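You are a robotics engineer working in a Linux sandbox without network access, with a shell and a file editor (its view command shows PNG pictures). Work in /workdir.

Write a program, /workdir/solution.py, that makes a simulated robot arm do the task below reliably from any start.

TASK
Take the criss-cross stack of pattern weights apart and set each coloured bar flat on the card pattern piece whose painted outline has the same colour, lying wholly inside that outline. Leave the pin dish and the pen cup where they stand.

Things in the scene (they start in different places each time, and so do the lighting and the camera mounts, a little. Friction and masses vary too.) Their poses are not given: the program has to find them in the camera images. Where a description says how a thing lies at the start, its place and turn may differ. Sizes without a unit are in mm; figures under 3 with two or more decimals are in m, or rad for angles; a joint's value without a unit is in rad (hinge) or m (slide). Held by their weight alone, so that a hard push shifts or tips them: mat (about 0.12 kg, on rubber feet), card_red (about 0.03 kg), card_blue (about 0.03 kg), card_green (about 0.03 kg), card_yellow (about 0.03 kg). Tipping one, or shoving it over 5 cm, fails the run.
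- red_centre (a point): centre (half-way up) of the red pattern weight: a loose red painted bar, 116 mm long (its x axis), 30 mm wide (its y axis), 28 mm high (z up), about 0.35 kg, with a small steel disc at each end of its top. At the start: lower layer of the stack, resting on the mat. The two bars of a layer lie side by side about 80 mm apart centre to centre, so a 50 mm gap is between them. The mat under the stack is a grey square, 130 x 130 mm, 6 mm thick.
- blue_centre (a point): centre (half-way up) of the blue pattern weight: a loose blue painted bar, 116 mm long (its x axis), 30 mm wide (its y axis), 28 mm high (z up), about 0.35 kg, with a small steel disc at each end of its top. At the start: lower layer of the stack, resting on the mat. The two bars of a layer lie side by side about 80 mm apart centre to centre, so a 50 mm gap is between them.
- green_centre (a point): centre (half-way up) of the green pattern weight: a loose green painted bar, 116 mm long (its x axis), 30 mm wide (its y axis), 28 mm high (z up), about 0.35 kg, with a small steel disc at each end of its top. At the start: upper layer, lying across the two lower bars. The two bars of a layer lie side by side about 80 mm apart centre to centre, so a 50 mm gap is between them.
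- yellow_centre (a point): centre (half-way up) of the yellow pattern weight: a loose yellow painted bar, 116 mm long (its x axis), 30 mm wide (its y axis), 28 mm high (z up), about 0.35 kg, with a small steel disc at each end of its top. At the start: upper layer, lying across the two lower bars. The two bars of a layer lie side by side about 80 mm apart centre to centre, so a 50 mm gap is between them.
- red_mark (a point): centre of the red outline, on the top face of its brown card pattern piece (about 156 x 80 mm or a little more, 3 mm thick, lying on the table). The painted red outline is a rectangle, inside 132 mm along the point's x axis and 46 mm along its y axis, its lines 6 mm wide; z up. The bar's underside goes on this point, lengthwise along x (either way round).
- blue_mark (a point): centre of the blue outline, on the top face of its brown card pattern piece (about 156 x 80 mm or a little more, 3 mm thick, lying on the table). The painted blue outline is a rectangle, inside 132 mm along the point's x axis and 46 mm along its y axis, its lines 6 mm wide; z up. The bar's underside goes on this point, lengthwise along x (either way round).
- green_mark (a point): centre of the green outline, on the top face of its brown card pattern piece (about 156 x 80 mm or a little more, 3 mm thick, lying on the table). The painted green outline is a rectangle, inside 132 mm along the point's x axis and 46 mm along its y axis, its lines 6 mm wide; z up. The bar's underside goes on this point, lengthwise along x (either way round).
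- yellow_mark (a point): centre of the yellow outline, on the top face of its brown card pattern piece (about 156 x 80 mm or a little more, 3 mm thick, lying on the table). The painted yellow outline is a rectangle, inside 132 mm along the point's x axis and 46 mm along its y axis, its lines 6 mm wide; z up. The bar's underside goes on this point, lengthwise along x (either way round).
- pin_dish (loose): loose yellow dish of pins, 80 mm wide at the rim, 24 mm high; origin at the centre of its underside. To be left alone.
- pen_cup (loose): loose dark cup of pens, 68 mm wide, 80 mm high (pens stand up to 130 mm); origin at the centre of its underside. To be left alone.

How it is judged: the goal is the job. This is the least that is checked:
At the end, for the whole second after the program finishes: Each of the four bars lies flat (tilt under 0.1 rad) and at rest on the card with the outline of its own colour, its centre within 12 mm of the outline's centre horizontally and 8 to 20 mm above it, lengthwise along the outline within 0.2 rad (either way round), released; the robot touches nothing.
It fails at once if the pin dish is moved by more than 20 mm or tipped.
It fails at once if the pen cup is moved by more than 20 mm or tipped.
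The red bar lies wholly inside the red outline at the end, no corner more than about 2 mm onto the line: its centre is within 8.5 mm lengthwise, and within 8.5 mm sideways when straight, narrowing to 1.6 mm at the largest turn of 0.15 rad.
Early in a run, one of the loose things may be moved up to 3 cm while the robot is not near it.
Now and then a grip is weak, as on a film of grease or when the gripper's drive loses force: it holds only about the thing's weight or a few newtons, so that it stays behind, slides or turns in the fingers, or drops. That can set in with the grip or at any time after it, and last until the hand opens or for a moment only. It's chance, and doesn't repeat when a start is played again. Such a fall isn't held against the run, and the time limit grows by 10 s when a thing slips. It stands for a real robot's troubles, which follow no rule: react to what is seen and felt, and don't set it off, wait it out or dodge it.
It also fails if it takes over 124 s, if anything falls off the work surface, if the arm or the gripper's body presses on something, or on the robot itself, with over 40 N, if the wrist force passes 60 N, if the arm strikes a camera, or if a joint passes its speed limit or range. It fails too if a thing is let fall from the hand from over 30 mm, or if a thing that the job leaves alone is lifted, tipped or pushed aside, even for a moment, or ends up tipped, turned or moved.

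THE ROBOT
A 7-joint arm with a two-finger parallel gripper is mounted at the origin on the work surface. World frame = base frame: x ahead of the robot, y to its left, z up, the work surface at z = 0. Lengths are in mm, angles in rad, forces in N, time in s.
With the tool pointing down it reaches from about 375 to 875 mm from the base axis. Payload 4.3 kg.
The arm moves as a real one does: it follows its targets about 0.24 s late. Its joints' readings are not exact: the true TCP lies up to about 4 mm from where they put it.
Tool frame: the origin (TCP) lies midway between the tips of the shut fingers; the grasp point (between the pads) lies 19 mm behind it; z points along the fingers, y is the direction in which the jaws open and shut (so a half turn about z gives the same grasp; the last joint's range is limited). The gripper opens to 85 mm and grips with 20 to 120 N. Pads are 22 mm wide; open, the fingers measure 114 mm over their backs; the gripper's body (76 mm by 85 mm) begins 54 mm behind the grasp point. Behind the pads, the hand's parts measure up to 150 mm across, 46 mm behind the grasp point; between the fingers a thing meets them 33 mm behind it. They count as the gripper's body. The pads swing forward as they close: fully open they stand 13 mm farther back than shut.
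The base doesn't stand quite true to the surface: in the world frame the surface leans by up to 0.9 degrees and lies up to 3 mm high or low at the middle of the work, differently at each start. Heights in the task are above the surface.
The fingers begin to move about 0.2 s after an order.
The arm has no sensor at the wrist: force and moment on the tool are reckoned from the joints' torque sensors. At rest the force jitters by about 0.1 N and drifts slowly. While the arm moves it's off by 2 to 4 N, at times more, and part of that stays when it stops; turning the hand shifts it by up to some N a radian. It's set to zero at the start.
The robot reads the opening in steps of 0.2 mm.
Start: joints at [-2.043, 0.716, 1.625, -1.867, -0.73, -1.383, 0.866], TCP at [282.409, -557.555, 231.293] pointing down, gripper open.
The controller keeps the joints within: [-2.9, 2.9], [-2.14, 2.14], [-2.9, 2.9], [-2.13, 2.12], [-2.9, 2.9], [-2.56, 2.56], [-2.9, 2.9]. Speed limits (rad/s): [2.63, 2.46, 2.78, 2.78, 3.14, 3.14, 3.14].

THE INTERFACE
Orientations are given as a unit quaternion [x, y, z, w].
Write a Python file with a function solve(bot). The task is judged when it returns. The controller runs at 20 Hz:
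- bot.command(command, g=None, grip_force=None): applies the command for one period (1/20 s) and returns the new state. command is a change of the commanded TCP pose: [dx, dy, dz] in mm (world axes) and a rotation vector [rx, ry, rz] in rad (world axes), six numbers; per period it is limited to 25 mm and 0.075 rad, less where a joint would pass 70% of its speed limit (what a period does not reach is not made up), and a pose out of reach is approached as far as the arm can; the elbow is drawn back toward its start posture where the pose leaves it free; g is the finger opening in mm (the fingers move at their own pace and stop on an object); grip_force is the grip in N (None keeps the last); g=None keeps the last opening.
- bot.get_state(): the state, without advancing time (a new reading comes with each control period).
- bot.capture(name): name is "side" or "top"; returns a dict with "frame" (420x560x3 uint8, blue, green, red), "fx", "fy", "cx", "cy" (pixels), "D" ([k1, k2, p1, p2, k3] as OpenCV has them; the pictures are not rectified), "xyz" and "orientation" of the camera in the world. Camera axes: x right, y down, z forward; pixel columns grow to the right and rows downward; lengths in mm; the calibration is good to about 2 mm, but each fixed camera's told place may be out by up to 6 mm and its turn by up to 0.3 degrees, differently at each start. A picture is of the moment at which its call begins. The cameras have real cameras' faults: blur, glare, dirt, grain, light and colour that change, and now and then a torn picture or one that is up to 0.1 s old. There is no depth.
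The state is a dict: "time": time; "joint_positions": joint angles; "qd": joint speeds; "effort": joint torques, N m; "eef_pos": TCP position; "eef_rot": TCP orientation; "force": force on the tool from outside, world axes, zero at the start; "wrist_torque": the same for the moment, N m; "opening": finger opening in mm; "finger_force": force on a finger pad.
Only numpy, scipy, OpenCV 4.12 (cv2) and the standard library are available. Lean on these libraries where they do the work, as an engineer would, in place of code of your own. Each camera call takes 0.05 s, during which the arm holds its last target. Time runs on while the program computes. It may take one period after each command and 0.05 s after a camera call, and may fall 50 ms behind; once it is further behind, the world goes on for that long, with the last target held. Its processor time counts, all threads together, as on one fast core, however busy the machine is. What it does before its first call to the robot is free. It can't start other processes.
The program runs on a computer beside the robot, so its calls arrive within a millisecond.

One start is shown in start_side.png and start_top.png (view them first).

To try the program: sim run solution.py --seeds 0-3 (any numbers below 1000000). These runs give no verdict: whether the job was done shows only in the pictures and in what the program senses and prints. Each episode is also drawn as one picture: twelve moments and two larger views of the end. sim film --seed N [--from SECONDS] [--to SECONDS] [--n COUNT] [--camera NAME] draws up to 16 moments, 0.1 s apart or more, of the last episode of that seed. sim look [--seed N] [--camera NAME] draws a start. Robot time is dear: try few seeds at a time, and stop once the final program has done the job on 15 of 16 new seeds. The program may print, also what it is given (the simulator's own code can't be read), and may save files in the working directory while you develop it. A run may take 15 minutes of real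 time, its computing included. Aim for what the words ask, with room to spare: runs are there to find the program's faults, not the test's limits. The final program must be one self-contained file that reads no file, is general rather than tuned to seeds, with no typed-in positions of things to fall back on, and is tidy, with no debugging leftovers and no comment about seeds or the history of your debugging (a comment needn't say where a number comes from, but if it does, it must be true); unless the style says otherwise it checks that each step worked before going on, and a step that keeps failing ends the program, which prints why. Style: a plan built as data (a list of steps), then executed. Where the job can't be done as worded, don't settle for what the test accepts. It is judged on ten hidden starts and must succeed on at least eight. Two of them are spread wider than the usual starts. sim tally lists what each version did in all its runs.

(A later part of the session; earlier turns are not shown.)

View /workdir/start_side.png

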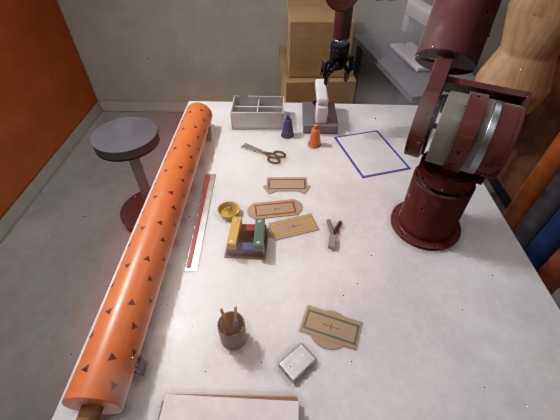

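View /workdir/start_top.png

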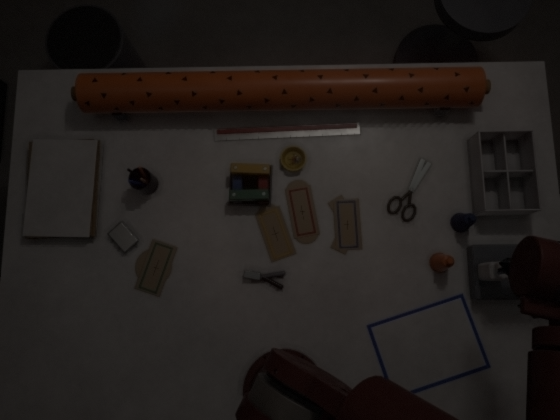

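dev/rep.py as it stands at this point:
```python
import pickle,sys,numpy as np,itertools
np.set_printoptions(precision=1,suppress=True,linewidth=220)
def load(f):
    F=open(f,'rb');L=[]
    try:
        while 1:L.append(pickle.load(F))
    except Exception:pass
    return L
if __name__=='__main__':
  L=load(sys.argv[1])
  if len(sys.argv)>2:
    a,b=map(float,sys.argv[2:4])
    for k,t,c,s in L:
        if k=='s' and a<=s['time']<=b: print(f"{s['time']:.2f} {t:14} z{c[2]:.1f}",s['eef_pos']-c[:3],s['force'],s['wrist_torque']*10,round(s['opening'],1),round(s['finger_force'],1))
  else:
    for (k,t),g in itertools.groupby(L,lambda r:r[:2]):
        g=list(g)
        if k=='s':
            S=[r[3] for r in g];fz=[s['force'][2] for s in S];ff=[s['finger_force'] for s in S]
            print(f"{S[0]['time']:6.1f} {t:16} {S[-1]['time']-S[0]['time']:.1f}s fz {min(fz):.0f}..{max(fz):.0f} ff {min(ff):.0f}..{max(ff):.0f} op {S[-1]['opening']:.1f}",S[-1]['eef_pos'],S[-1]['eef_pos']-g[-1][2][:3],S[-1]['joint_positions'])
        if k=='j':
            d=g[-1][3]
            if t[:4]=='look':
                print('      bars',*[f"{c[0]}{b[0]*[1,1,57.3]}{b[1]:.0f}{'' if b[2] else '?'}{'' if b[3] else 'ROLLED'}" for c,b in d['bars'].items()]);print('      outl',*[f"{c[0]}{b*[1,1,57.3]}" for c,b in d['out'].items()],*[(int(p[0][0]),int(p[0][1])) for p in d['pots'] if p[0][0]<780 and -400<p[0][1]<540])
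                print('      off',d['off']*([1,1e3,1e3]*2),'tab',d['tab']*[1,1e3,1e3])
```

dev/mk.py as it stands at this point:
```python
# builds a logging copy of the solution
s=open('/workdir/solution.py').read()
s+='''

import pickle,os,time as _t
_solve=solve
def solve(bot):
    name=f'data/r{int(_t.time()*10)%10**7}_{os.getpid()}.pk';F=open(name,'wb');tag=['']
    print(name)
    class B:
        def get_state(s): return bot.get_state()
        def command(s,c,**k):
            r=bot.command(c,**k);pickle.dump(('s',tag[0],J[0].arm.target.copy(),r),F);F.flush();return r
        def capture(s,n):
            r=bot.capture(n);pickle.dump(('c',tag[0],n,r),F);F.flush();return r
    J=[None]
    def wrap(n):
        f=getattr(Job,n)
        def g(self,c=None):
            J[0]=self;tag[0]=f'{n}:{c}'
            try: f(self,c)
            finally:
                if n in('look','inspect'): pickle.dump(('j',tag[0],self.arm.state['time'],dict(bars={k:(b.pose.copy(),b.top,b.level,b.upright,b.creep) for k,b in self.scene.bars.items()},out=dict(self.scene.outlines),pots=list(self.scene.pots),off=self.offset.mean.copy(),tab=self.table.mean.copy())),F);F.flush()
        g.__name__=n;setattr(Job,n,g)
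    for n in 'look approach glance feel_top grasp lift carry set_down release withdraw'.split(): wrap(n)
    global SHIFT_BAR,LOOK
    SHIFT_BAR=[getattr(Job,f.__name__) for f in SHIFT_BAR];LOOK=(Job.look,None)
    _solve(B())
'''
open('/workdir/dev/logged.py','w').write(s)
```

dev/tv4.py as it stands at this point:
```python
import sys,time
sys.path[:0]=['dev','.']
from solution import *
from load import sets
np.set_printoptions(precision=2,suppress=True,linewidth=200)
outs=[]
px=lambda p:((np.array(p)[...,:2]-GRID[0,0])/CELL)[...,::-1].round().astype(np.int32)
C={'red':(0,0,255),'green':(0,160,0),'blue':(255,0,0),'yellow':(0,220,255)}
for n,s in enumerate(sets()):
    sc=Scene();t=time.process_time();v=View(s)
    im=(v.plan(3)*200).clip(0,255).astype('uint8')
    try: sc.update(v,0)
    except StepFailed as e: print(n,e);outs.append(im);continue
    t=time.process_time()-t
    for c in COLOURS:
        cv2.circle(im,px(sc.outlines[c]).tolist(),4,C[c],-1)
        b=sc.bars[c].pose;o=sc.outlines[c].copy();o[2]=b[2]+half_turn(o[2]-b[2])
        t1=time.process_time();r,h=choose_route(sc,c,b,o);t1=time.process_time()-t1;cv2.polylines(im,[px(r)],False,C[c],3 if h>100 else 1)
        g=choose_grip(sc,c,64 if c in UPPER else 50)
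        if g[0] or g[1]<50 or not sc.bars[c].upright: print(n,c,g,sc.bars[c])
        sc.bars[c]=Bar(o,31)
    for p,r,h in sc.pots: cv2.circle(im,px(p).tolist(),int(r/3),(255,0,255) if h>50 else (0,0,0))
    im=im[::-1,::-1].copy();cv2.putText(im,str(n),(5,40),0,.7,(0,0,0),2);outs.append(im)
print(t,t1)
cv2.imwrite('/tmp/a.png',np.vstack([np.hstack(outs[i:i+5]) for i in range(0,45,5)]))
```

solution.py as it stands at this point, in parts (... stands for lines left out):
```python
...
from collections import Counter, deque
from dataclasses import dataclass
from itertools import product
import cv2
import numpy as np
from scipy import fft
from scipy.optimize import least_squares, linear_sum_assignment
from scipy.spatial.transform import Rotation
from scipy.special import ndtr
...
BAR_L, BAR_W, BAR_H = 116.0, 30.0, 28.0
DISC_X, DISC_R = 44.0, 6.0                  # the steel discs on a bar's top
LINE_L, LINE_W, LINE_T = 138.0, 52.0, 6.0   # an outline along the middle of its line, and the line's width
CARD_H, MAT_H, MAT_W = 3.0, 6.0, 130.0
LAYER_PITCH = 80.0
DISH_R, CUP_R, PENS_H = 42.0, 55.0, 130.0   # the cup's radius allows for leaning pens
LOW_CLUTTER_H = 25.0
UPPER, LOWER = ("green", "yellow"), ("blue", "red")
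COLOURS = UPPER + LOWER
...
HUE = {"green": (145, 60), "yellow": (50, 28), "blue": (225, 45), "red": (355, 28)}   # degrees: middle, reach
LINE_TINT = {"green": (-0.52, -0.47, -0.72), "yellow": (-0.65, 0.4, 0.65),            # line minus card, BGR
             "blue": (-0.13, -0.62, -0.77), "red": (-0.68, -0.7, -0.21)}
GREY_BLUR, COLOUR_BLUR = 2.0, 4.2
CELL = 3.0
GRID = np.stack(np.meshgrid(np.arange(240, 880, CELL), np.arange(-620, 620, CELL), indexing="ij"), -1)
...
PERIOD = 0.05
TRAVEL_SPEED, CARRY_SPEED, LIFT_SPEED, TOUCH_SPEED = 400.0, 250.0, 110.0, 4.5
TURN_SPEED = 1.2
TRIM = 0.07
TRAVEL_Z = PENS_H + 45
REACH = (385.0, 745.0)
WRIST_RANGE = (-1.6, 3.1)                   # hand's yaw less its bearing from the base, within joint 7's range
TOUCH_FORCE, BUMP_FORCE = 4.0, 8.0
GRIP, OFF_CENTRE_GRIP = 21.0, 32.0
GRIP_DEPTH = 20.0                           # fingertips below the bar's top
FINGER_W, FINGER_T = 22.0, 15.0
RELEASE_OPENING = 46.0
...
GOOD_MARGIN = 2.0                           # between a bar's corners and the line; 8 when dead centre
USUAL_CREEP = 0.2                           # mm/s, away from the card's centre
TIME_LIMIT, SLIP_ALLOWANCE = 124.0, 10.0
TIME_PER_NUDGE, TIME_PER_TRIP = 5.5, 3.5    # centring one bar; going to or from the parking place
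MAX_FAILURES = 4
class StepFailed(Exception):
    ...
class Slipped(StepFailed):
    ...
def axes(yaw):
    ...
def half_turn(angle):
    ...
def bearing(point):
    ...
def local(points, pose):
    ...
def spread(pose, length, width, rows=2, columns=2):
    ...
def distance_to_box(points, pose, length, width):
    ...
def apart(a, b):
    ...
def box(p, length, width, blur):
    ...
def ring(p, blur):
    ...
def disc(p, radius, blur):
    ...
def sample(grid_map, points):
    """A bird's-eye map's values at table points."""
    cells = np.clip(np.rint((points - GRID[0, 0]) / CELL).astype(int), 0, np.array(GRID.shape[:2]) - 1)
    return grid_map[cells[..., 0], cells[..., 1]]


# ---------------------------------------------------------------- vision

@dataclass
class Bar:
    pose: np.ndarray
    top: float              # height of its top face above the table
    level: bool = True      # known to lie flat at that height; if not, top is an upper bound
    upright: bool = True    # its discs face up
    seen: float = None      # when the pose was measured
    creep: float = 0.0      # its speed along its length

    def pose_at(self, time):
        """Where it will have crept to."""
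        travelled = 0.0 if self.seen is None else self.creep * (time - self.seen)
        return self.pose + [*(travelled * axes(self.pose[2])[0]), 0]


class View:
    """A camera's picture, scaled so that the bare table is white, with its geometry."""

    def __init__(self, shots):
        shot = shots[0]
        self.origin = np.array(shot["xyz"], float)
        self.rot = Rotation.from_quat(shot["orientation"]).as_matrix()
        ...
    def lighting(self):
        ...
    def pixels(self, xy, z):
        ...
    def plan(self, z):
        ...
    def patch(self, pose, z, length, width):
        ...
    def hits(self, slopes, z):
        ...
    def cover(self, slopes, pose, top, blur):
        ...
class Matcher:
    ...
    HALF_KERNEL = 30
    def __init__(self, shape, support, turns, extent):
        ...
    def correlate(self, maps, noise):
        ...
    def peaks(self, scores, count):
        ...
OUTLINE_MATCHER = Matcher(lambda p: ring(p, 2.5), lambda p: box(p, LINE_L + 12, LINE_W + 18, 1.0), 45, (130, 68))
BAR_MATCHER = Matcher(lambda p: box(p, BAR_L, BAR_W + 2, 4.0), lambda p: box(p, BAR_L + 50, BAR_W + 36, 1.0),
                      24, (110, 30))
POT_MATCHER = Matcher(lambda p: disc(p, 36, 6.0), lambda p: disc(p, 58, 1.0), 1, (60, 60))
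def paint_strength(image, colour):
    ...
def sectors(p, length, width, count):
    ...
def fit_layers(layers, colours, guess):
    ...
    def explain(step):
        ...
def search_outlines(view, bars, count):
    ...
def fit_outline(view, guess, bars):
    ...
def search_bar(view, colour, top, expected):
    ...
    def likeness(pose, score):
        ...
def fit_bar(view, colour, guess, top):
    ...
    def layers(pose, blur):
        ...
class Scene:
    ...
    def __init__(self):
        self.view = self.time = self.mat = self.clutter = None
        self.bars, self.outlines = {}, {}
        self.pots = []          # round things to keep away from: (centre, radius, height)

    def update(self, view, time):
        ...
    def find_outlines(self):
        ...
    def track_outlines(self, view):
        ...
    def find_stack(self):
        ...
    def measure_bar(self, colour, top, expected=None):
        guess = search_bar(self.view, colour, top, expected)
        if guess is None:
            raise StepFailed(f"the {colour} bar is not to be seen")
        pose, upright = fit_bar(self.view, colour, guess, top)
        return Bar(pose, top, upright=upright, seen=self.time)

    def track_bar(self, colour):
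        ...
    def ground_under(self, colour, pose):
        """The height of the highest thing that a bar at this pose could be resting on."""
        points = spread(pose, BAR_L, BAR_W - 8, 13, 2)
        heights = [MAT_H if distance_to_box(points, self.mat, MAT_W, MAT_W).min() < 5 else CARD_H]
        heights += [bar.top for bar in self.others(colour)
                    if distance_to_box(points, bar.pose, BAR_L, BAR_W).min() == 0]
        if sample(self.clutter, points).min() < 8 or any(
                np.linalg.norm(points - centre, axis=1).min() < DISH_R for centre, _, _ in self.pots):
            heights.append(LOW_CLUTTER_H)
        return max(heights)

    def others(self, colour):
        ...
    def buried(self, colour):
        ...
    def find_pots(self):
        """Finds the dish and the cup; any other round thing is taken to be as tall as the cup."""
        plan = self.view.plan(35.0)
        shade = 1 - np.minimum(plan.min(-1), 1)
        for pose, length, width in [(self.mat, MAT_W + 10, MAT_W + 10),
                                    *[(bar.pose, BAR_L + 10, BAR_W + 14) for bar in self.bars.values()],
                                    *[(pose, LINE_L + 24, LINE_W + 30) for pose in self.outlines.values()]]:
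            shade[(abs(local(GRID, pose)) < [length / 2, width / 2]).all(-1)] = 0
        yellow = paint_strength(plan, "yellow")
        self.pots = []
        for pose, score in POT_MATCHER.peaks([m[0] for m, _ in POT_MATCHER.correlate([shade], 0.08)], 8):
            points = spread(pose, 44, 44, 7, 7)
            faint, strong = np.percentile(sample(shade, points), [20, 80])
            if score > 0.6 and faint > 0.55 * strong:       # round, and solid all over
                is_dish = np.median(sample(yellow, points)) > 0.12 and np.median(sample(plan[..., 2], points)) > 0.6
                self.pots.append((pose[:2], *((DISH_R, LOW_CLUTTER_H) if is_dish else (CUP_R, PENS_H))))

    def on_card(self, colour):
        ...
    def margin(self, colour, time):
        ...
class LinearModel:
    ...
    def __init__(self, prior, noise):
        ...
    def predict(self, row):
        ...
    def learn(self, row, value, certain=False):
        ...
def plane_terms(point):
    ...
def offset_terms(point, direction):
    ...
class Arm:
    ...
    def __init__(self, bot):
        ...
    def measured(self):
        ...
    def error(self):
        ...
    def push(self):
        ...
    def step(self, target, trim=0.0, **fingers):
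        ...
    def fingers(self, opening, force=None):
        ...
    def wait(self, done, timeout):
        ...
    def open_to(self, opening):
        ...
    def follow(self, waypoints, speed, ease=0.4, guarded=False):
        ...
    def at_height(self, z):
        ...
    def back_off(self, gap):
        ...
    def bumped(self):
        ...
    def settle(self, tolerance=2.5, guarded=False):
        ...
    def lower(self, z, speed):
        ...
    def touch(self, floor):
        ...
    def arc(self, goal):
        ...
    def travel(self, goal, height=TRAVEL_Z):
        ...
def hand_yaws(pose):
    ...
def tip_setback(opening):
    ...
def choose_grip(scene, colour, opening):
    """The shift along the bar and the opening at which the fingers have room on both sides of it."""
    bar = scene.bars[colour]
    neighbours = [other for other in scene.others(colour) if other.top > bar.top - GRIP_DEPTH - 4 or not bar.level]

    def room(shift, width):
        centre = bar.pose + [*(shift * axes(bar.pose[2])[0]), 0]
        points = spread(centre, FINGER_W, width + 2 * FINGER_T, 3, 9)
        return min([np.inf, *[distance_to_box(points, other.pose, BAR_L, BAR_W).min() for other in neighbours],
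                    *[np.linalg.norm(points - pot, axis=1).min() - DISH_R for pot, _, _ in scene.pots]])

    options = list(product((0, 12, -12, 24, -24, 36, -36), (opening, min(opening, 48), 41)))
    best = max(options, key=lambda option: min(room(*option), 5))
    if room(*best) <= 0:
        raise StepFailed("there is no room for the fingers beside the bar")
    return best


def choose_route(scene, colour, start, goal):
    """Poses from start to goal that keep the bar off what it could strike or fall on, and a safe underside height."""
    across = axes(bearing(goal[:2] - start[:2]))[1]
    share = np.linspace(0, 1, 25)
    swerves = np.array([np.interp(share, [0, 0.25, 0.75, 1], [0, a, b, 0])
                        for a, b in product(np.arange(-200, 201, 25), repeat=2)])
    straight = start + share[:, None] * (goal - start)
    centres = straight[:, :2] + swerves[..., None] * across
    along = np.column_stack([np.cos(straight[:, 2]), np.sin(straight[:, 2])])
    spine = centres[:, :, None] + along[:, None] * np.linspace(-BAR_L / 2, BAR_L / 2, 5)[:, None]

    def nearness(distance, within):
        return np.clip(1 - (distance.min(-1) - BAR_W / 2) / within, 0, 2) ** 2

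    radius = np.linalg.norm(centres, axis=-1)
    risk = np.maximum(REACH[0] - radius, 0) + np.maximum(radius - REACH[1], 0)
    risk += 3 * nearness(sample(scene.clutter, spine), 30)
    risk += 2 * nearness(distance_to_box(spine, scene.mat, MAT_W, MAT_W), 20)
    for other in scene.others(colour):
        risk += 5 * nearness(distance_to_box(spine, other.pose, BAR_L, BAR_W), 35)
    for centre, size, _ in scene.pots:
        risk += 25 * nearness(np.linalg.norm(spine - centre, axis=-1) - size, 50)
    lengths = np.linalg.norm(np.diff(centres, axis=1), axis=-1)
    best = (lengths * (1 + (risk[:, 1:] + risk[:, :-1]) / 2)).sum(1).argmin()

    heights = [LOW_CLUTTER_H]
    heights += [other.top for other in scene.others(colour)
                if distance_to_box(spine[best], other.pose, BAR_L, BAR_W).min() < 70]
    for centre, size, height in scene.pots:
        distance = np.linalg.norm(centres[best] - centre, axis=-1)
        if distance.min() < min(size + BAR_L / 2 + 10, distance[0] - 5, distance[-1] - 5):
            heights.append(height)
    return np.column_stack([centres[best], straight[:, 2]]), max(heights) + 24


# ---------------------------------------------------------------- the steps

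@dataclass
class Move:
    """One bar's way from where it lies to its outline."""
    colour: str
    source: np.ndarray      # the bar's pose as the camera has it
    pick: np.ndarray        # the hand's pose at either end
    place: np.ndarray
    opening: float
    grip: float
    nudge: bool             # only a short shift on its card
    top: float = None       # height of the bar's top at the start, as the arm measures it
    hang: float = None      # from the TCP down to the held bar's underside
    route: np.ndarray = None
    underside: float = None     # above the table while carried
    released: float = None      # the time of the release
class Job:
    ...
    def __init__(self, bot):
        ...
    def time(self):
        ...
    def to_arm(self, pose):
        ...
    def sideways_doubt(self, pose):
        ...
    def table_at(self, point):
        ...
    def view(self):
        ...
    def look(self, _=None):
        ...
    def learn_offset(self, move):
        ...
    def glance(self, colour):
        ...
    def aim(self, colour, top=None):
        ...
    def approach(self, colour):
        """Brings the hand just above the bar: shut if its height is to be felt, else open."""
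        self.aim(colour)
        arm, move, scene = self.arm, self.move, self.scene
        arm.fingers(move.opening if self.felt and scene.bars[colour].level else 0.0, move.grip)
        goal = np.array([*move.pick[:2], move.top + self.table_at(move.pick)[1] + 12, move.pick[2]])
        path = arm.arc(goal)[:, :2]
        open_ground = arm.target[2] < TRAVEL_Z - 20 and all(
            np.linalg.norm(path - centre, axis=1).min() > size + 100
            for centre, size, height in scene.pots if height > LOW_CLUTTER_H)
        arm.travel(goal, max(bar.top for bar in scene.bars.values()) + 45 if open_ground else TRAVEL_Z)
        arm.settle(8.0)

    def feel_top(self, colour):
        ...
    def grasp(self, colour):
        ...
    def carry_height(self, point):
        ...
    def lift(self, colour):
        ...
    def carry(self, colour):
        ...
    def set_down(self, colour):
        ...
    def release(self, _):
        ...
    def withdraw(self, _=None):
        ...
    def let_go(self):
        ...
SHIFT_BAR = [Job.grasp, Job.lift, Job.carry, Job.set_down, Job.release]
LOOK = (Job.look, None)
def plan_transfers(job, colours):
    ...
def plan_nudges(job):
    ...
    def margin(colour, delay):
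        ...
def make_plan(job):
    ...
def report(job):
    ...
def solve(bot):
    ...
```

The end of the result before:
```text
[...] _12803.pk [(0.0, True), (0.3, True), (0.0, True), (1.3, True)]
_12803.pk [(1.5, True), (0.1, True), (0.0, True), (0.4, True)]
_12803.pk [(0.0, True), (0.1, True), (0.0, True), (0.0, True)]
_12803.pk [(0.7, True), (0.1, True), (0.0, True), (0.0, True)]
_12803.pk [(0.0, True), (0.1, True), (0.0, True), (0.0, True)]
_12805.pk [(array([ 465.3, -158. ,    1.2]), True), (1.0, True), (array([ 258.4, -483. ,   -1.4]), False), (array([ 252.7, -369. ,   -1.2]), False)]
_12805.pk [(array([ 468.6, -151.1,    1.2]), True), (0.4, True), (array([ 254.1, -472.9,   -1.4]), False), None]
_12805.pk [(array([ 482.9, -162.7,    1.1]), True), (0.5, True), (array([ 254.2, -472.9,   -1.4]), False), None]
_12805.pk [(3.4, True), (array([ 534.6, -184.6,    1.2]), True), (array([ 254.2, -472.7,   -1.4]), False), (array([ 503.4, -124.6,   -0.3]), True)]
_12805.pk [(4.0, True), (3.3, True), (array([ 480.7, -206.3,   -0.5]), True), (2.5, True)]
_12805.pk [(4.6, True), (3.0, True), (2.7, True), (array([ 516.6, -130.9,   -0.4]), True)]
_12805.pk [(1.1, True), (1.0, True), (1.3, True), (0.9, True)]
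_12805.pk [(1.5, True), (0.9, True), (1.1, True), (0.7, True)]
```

```bash
cd /workdir; python3 - <<'E'
s=open('solution.py').read()
def R(a,b):
    global s
    assert s.count(a)==1,(s.count(a),a)
    s=s.replace(a,b)
R('''class View:''','''@dataclass
class Pot:
    """A round thing to keep away from."""
    centre: np.ndarray
    radius: float
    height: float
    distinct: bool          # if not, it may be only a shadow


class View:''')
R("        self.pots = []          # round things to keep away from: (centre, radius, height)\n","        self.pots = []\n")
R("np.linalg.norm(points - centre, axis=1).min() < DISH_R for centre, _, _ in self.pots","np.linalg.norm(points - pot.centre, axis=1).min() < DISH_R for pot in self.pots")
R("self.pots.append((pose[:2], *((DISH_R, LOW_CLUTTER_H) if is_dish else (CUP_R, PENS_H))))","radius, height = (DISH_R, LOW_CLUTTER_H) if is_dish else (CUP_R, PENS_H)\n                self.pots.append(Pot(pose[:2], radius, height, distinct=is_dish or score > 0.7))")
R("*[np.linalg.norm(points - pot, axis=1).min() - DISH_R for pot, _, _ in scene.pots]])","*[np.linalg.norm(points - pot.centre, axis=1).min() - DISH_R for pot in pots]])")
R('''or not bar.level]
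''','''or not bar.level]
    pots = [pot for pot in scene.pots if pot.distinct and (pot.height > bar.top - GRIP_DEPTH - 4 or not bar.level)]
''')
R('''    for centre, size, _ in scene.pots:
        risk += 25 * nearness(np.linalg.norm(spine - centre, axis=-1) - size, 50)''','''    for pot in scene.pots:
        risk += 25 * nearness(np.linalg.norm(spine - pot.centre, axis=-1) - pot.radius, 50)''')
R('''    for centre, size, height in scene.pots:
        distance = np.linalg.norm(centres[best] - centre, axis=-1)
        if distance.min() < min(size + BAR_L / 2 + 10, distance[0] - 5, distance[-1] - 5):
            heights.append(height)''','''    for pot in scene.pots:
        distance = np.linalg.norm(centres[best] - pot.centre, axis=-1)
        if distance.min() < min(pot.radius + BAR_L / 2 + 10, distance[0] - 5, distance[-1] - 5):
            heights.append(pot.height)''')
R('''            np.linalg.norm(path - centre, axis=1).min() > size + 100
            for centre, size, height in scene.pots if height > LOW_CLUTTER_H)''','''            np.linalg.norm(path - pot.centre, axis=1).min() > pot.radius + 100
            for pot in scene.pots if pot.height > LOW_CLUTTER_H)''')
R('''        pose, upright = fit_bar(self.view, colour, guess, top)
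''','''        pose, upright = fit_bar(self.view, colour, guess, top)
        if apart(pose, guess) > 3:
            pose, upright = fit_bar(self.view, colour, pose, top)
''')
open('solution.py','w').write(s)
E
sed -i "s/pots=list(self.scene.pots)/pots=[(p.centre,p.radius,p.height) for p in self.scene.pots]/" dev/mk.py
sed -i 's/for p,r,h in sc.pots:/for p,r,h in [(q.centre,q.radius,q.height) for q in sc.pots]:/' dev/tv4.py
python3 dev/mk.py; cat dev/logged.py > dev/creep.py; cat >> dev/creep.py <<'E'

def _solve(bot):
    job=Job(bot);job.look();arm=job.arm
    for c in COLOURS:
        for tries in range(3):
            try:
                job.approach(c)
                if not job.felt or not job.scene.bars[c].level: job.feel_top(c)
                if c in('green','blue'): job.move.place[2]+=.09
                job.grasp(c);job.lift(c);job.carry(c);job.set_down(c)
                if c in('yellow','blue'):
                    arm.holding=False
                    for i in range(30):
                        if arm.state['force'][2]>-1: arm.step(arm.target+[0,0,.05,0])
                    for g in np.arange(27,33,.25): arm.fingers(g)
                if c=='red':
                    arm.follow([arm.at_height(arm.target[2]+1.5)],10);arm.wait(lambda:False,.6)
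                job.release(c);job.look()
            except StepFailed as e: print(c,e);job.let_go();job.look();continue
            break
    for i in range(2): arm.wait(lambda:False,7);job.look()
    c='red';job.approach(c);job.move.top+=-2;job.move.top+=2;job.grasp(c)
    z=arm.target[2];arm.follow([arm.at_height(z+30)],100);arm.settle();print('friction test',job.time);print(arm.lower(z-5,55.0));arm.wait(lambda:False,.6)
E
mv data/r*.pk data/old; sim run dev/creep.py --seeds 3; f=$(ls data/r*.pk); python3 dev/rep.py $f | cut -c1-160
```

```text
seed 3: ran (105.74 s, 4.39 s of it while the program computed)
  peaks (forces smoothed over 0.04 s; joint_speed as a share of its limit): {'wrist_N': 54.21, 'joint_speed': 0.61}
  printed:
    data/r2199902_18778.pk
     24.4 s  green bar laid, margin to its line -2.9 mm
     42.3 s  yellow bar laid, margin to its line 0.4 mm
     57.5 s  blue bar laid, margin to its line 0.9 mm
    red the bar has slipped out of the fingers
     82.5 s  red bar laid, margin to its line 5.2 mm
    friction test 102.8917
    False
seed 3 drawn, picture: /workdir/pics/film_15_3.png
1 run
   0.8 look:None        0.0s fz 0..0 ff 0..0 op 85.3 [ 282.2 -557.5  231.2] [-0.  -0.1  0.3] [-2.   0.7  1.6 -1.9 -0.7 -1.4  0.9]
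      bars g[461.9 264.7 -90.8]62 y[380.3 272.5 -92.1]62 b[420.1 228.6  -1.4]34 r[422.1 308.6  -1.4]34
      outl g[ 650.1 -237.4   20.7] y[ 511.4 -362.8   -9.6] b[610.7 129.2   0.8] r[571.3 -81.8 -15.5] (345, -389) (567, 337) (666, 4)
      off [0. 0. 0. 0. 0. 0.] tab [0. 0. 0.]
   0.8 approach:green   3.3s fz -4..0 ff 0..0 op 0.0 [457.9 267.9  89.1] [-3.9  3.2  5.2] [ 0.   0.5  0.8 -2.1 -0.6 -0.7 -0.4]
   4.1 feel_top:green   5.2s fz -4..23 ff 0..13 op 58.0 [461.1 264.   63.4] [-0.8 -0.7 -0.1] [ 0.1  0.6  0.7 -2.1 -0.6 -0.7 -0.4]
   9.4 grasp:green      3.0s fz -3..11 ff 0..23 op 29.6 [461.9 264.6  38.8] [ 0.1 -0.1  0.4] [ 0.1  0.6  0.6 -2.1 -0.7 -0.6 -0.3]
  12.4 lift:green       0.8s fz -7..11 ff 21..23 op 29.6 [463.9 264.9  87.4] [ 2.   0.2 -3.7] [ 0.1  0.5  0.7 -2.1 -0.5 -0.7 -0.4]
  13.2 carry:green      2.9s fz -9..-4 ff 21..21 op 29.6 [ 647.9 -237.6   94.9] [-2.2 -0.2  1.4] [-0.7  0.8  0.7 -1.6 -0.6 -1.  -0.3]
  16.2 set_down:green   4.8s fz -7..11 ff 21..23 op 29.6 [ 650.2 -237.5    7.7] [ 0.2 -0.1 -1.1] [-1.   1.   1.2 -1.8 -1.1 -1.1  0.1]
  21.0 release:green    0.5s fz -4..7 ff 0..22 op 45.9 [ 650.  -237.8   12.2] [ -0.1  -0.4 -16.6] [-1.   1.   1.2 -1.8 -1.1 -1.2  0.1]
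  21.6 look:None        2.2s fz -5..2 ff 0..0 op 45.9 [ 288.2 -554.8  233.5] [5.9 2.6 2.6] [-1.9  0.5  1.3 -1.8 -0.6 -1.2  0.7]
  24.4 look:None        0.0s fz -1..-1 ff 0..0 op 45.9 [ 283.  -557.   231.2] [0.8 0.4 0.3] [-1.9  0.6  1.3 -1.8 -0.6 -1.2  0.7]
      bars g[ 661.7 -239.2   23.1]31 y[380.2 272.5 -92.1]62 b[420.1 228.6  -1.4]34 r[422.1 308.6  -1.4]34
      outl g[ 650.1 -237.4   20.7] y[ 511.4 -362.8   -9.6] b[610.7 129.2   0.8] r[551.2 -81.3 -15.5] (345, -389) (567, 337) (666, 4)
      off [-5.1 -1.3  3.2  4.9 -1.   2.6] tab [-3.3 -0.   0.1]
  24.4 approach:yellow  3.3s fz -4..0 ff 0..0 op 64.1 [370.2 278.8  78.3] [-6.   0.6  3.4] [ 0.6  0.5  0.2 -2.1 -0.2 -0.6 -0.6]
  27.8 grasp:yellow     3.2s fz -3..14 ff 0..22 op 29.6 [376.8 278.3  39.1] [0.6 0.  0.4] [ 0.6  0.6  0.2 -2.1 -0.2 -0.4 -0.6]
  31.1 lift:yellow      0.5s fz -7..3 ff 21..21 op 29.6 [377.3 280.6  60. ] [ 1.1  2.3 -3.1] [ 0.6  0.5  0.2 -2.1 -0.2 -0.5 -0.6]
  31.6 carry:yellow     3.2s fz -7..-4 ff 21..21 op 29.6 [ 505.2 -356.6   61.8] [-0.1  2.2 -1.2] [-0.6  0.8  0.1 -1.6 -0.  -0.8 -0.3]
  34.9 set_down:yellow  4.6s fz -7..16 ff 0..23 op 31.8 [ 505.4 -358.9    8.2] [ 0.1 -0.1  0.4] [-1.2  0.8  0.9 -1.9 -0.9 -0.8  0.4]
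  39.5 release:yellow   0.5s fz -2..0 ff 0..0 op 45.9 [ 504.6 -358.6   10.7] [ -0.6   0.2 -17. ] [-1.2  0.8  0.9 -1.9 -0.9 -0.8  0.4]
  40.0 look:None        1.7s fz -4..-0 ff 0..0 op 45.9 [ 287.1 -549.9  231.6] [4.8 7.4 0.7] [-1.8  0.5  1.1 -1.8 -0.5 -1.2  0.6]
  42.3 look:None        0.0s fz -3..-3 ff 0..0 op 45.9 [ 283.2 -557.6  231.6] [ 0.9 -0.2  0.7] [-1.8  0.5  1.1 -1.8 -0.5 -1.2  0.6]
      bars g[ 661.8 -238.    25.5]31 y[ 504.4 -361.2   -8.3]31 b[420.3 229.5  -2.7]34 r[424.7 310.1  -3.6]34
      outl g[ 650.1 -237.4   20.7] y[ 511.4 -362.8   -9.6] b[610.7 129.2   0.8] r[551.2 -81.3 -15.5] (345, -389) (567, 337) (666, 4)
      off [ -6.1 -12.   -5.5   3.5   3.8   1.8] tab [-3.5  3.3  2.1]
  42.3 approach:blue    3.2s fz -4..0 ff 0..0 op 58.2 [409.  234.8  50.9] [-5.6  1.9  4.6] [ 0.4  0.6  0.2 -2.1 -0.3 -0.5  0.9]
  45.6 grasp:blue       1.4s fz -3..25 ff 0..26 op 29.6 [415.  232.9  11.4] [0.4 0.1 0.9] [ 0.5  0.7  0.2 -2.1 -0.3 -0.4  0.9]
  47.1 lift:blue        0.8s fz -7..24 ff 22..26 op 29.6 [416.9 233.7  59.8] [ 2.3  0.8 -3.5] [ 0.4  0.5  0.2 -2.1 -0.2 -0.5  0.9]
  47.9 carry:blue       1.5s fz -7..-4 ff 22..22 op 29.6 [599.6 133.5  64.4] [-3.7  0.4  0.6] [-0.   0.7  0.5 -1.8 -0.4 -0.8  0.6]
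  49.5 set_down:blue    3.5s fz -7..19 ff 0..26 op 31.8 [603.1 132.8  11.5] [-0.2 -0.3  0.4] [-0.3  0.8  0.9 -1.9 -0.9 -0.8  0.9]
  53.1 release:blue     0.4s fz -5..-2 ff 0..0 op 45.9 [602.5 132.4  14.1] [ -0.8  -0.7 -17. ] [-0.3  0.8  0.9 -1.9 -0.9 -0.8  0.9]
  53.6 look:None        3.0s fz -4..-0 ff 0..0 op 45.9 [ 286.2 -551.5  232.3] [3.9 5.9 1.4] [-1.8  0.5  1.2 -1.8 -0.5 -1.2  0.6]
  57.5 look:None        0.0s fz -1..-1 ff 0..0 op 45.9 [ 282.2 -558.   231.7] [-0.  -0.7  0.8] [-1.8  0.5  1.2 -1.8 -0.5 -1.2  0.6]
      bars g[ 664.  -237.    26.2]31 y[ 501.6 -360.9   -8.6]31 b[608.9 129.7   7.4]31 r[424.7 310.2  -3.5]34
      outl g[ 650.1 -237.4   20.7] y[ 511.4 -362.8   -9.6] b[610.7 129.2   0.8] r[551.2 -81.3 -15.5] (345, -389) (567, 337) (666, 4)
      off [-7.3 -9.  -6.7  2.9  2.4  0.3] tab [-3.2  5.3  3. ]
  57.5 approach:red     3.5s fz -4..0 ff 0..0 op 53.5 [410.4 312.7  51.9] [-6.1 -0.2  5.1] [ 0.3  0.6  0.6 -2.1 -0.6 -0.6  1.3]
  61.0 grasp:red        1.4s fz -4..25 ff 0..25 op 29.6 [416.6 312.5  12. ] [ 0.1 -0.3  0.9] [ 0.4  0.7  0.5 -2.1 -0.6 -0.5  1.4]
  62.5 lift:red         0.5s fz -6..25 ff 0..25 op 19.3 [415.3 314.3  36.5] [ -1.2   1.4 -21.8] [ 0.3  0.6  0.5 -2.1 -0.6 -0.6  1.3]
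  63.0 look:None        3.4s fz -5..-0 ff 0..0 op 0.0 [ 290.  -552.   233.5] [7.8 5.4 2.5] [-1.6  0.5  0.9 -1.7 -0.4 -1.1  0.5]
  67.2 look:None        0.0s fz -2..-2 ff 0..0 op 0.0 [ 282.5 -557.9  231.6] [ 0.2 -0.5  0.7] [-1.7  0.5  0.9 -1.7 -0.4 -1.1  0.5]
      bars g[ 665.2 -236.4   26.6]31 y[ 499.3 -360.7   -8.5]31 b[607.  129.2   7.3]31 r[424.  310.5  -3.1]34
      outl g[ 650.1 -237.4   20.7] y[ 511.4 -362.8   -9.6] b[610.7 129.2   0.8] r[551.2 -81.3 -15.5] (345, -389) (567, 337) (666, 4)
      off [-7.3 -9.  -6.7  2.9  2.4  0.3] tab [-3.2  5.3  3. ]
  67.3 approach:red     3.5s fz -5..1 ff 0..0 op 53.5 [411.6 310.7  51.9] [-4.3 -2.4  5.1] [ 0.3  0.6  0.6 -2.1 -0.6 -0.6  1.3]
  70.8 grasp:red        1.5s fz -3..26 ff 0..25 op 29.6 [415.9 312.9  11.8] [ 0.1 -0.3  0.8] [ 0.4  0.7  0.5 -2.1 -0.6 -0.5  1.4]
  72.3 lift:red         0.7s fz -6..24 ff 22..25 op 29.6 [417.8 313.9  56.4] [ 2.   0.8 -4.4] [ 0.3  0.6  0.6 -2.1 -0.5 -0.6  1.3]
  73.0 carry:red        2.3s fz -7..-4 ff 22..22 op 29.6 [543.  -75.3  61.2] [-1.5  3.2  0.9] [-0.2  0.6  0.2 -1.9 -0.2 -0.6  0.4]
  75.4 set_down:red     3.4s fz -6..49 ff 22..29 op 29.6 [544.5 -78.4  11.4] [0.  0.1 0.3] [-0.3  0.7  0.3 -2.  -0.4 -0.5  0.6]
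  78.9 release:red      0.5s fz -6..-1 ff 0..22 op 45.9 [543.9 -79.2  15.8] [ -0.6  -0.8 -15.3] [-0.3  0.7  0.3 -2.  -0.4 -0.5  0.6]
  79.4 look:None        2.3s fz -4..-0 ff 0..0 op 45.9 [ 287.1 -550.4  232.6] [4.8 7.  1.7] [-1.5  0.5  0.8 -1.7 -0.4 -1.1  0.4]
  82.5 look:None        0.0s fz -2..-2 ff 0..0 op 45.9 [ 282.9 -557.   231.5] [0.7 0.4 0.5] [-1.6  0.5  0.8 -1.7 -0.4 -1.1  0.5]
      bars g[ 667.8 -235.5   27.2]31 y[ 494.6 -360.1   -8.5]31 b[604.4 128.7   7.1]31 r[553.  -84.3 -15.1]31
      outl g[ 650.1 -237.4   20.7] y[ 511.4 -362.8   -9.6] b[610.7 129.2   0.8] r[551.2 -81.3 -15.5] (345, -389) (567, 337) (666, 4)
      off [-4.7 -9.7 -1.9  3.6  2.8  1.6] tab [-3.1  5.2  3. ]
  82.5 look:None        7.0s fz -3..-1 ff 0..0 op 45.9 [ 282.2 -557.4  231.3] [-0.1  0.   0.4] [-2.   0.7  1.6 -1.9 -0.7 -1.3  0.8]
  90.4 look:None        0.0s fz -2..-2 ff 0..0 op 45.9 [ 282.2 -557.4  231.3] [-0.1 -0.   0.4] [-2.   0.7  1.6 -1.9 -0.7 -1.3  0.8]
      bars g[ 669.2 -234.8   27.6]31 y[ 492.4 -359.7   -8.4]31 b[603.2 128.4   7.3]31 r[554.4 -84.9 -15.1]31
      outl g[ 650.1 -237.4   20.7] y[ 511.4 -362.8   -9.6] b[610.7 129.2   0.8] r[551.2 -81.3 -15.5] (345, -389) (567, 337) (666, 4)
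      off [-4.7 -9.7 -1.9  3.6  2.8  1.6] tab [-3.1  5.2  3. ]
  90.4 look:None        7.0s fz -4..-1 ff 0..0 op 45.9 [ 282.1 -557.2  231.2] [-0.2  0.2  0.3] [-2.   0.7  1.6 -1.9 -0.7 -1.4  0.9]
  98.1 look:None        0.0s fz -2..-2 ff 0..0 op 45.9 [ 282.1 -557.2  231.2] [-0.2  0.1  0.3] [-2.   0.7  1.6 -1.9 -0.7 -1.4  0.9]
      bars g[ 670.9 -234.    28.2]31 y[ 490.9 -359.5   -8.5]31 b[601.2 128.    6.8]31 r[555.2 -85.2 -15.2]31
      outl g[ 650.1 -237.4   20.7] y[ 511.4 -362.8   -9.6] b[610.7 129.2   0.8] r[551.2 -81.3 -15.5] (345, -389) (567, 337) (666, 4)
      off [-4.7 -9.7 -1.9  3.6  2.8  1.6] tab [-3.1  5.2  3. ]
  98.1 approach:red     2.5s fz -4..0 ff 0..0 op 52.0 [550.2 -77.7  48. ] [-1.3  4.2  5.4] [-0.7  0.7  0.9 -2.1 -0.8 -0.8  1. ]
 100.6 grasp:red        3.8s fz -6..53 ff 0..30 op 29.6 [552.2 -81.9  13.7] [ 0.7 -0.   1.6] [-0.7  0.7  0.8 -2.1 -0.9 -0.7  1. ]
```

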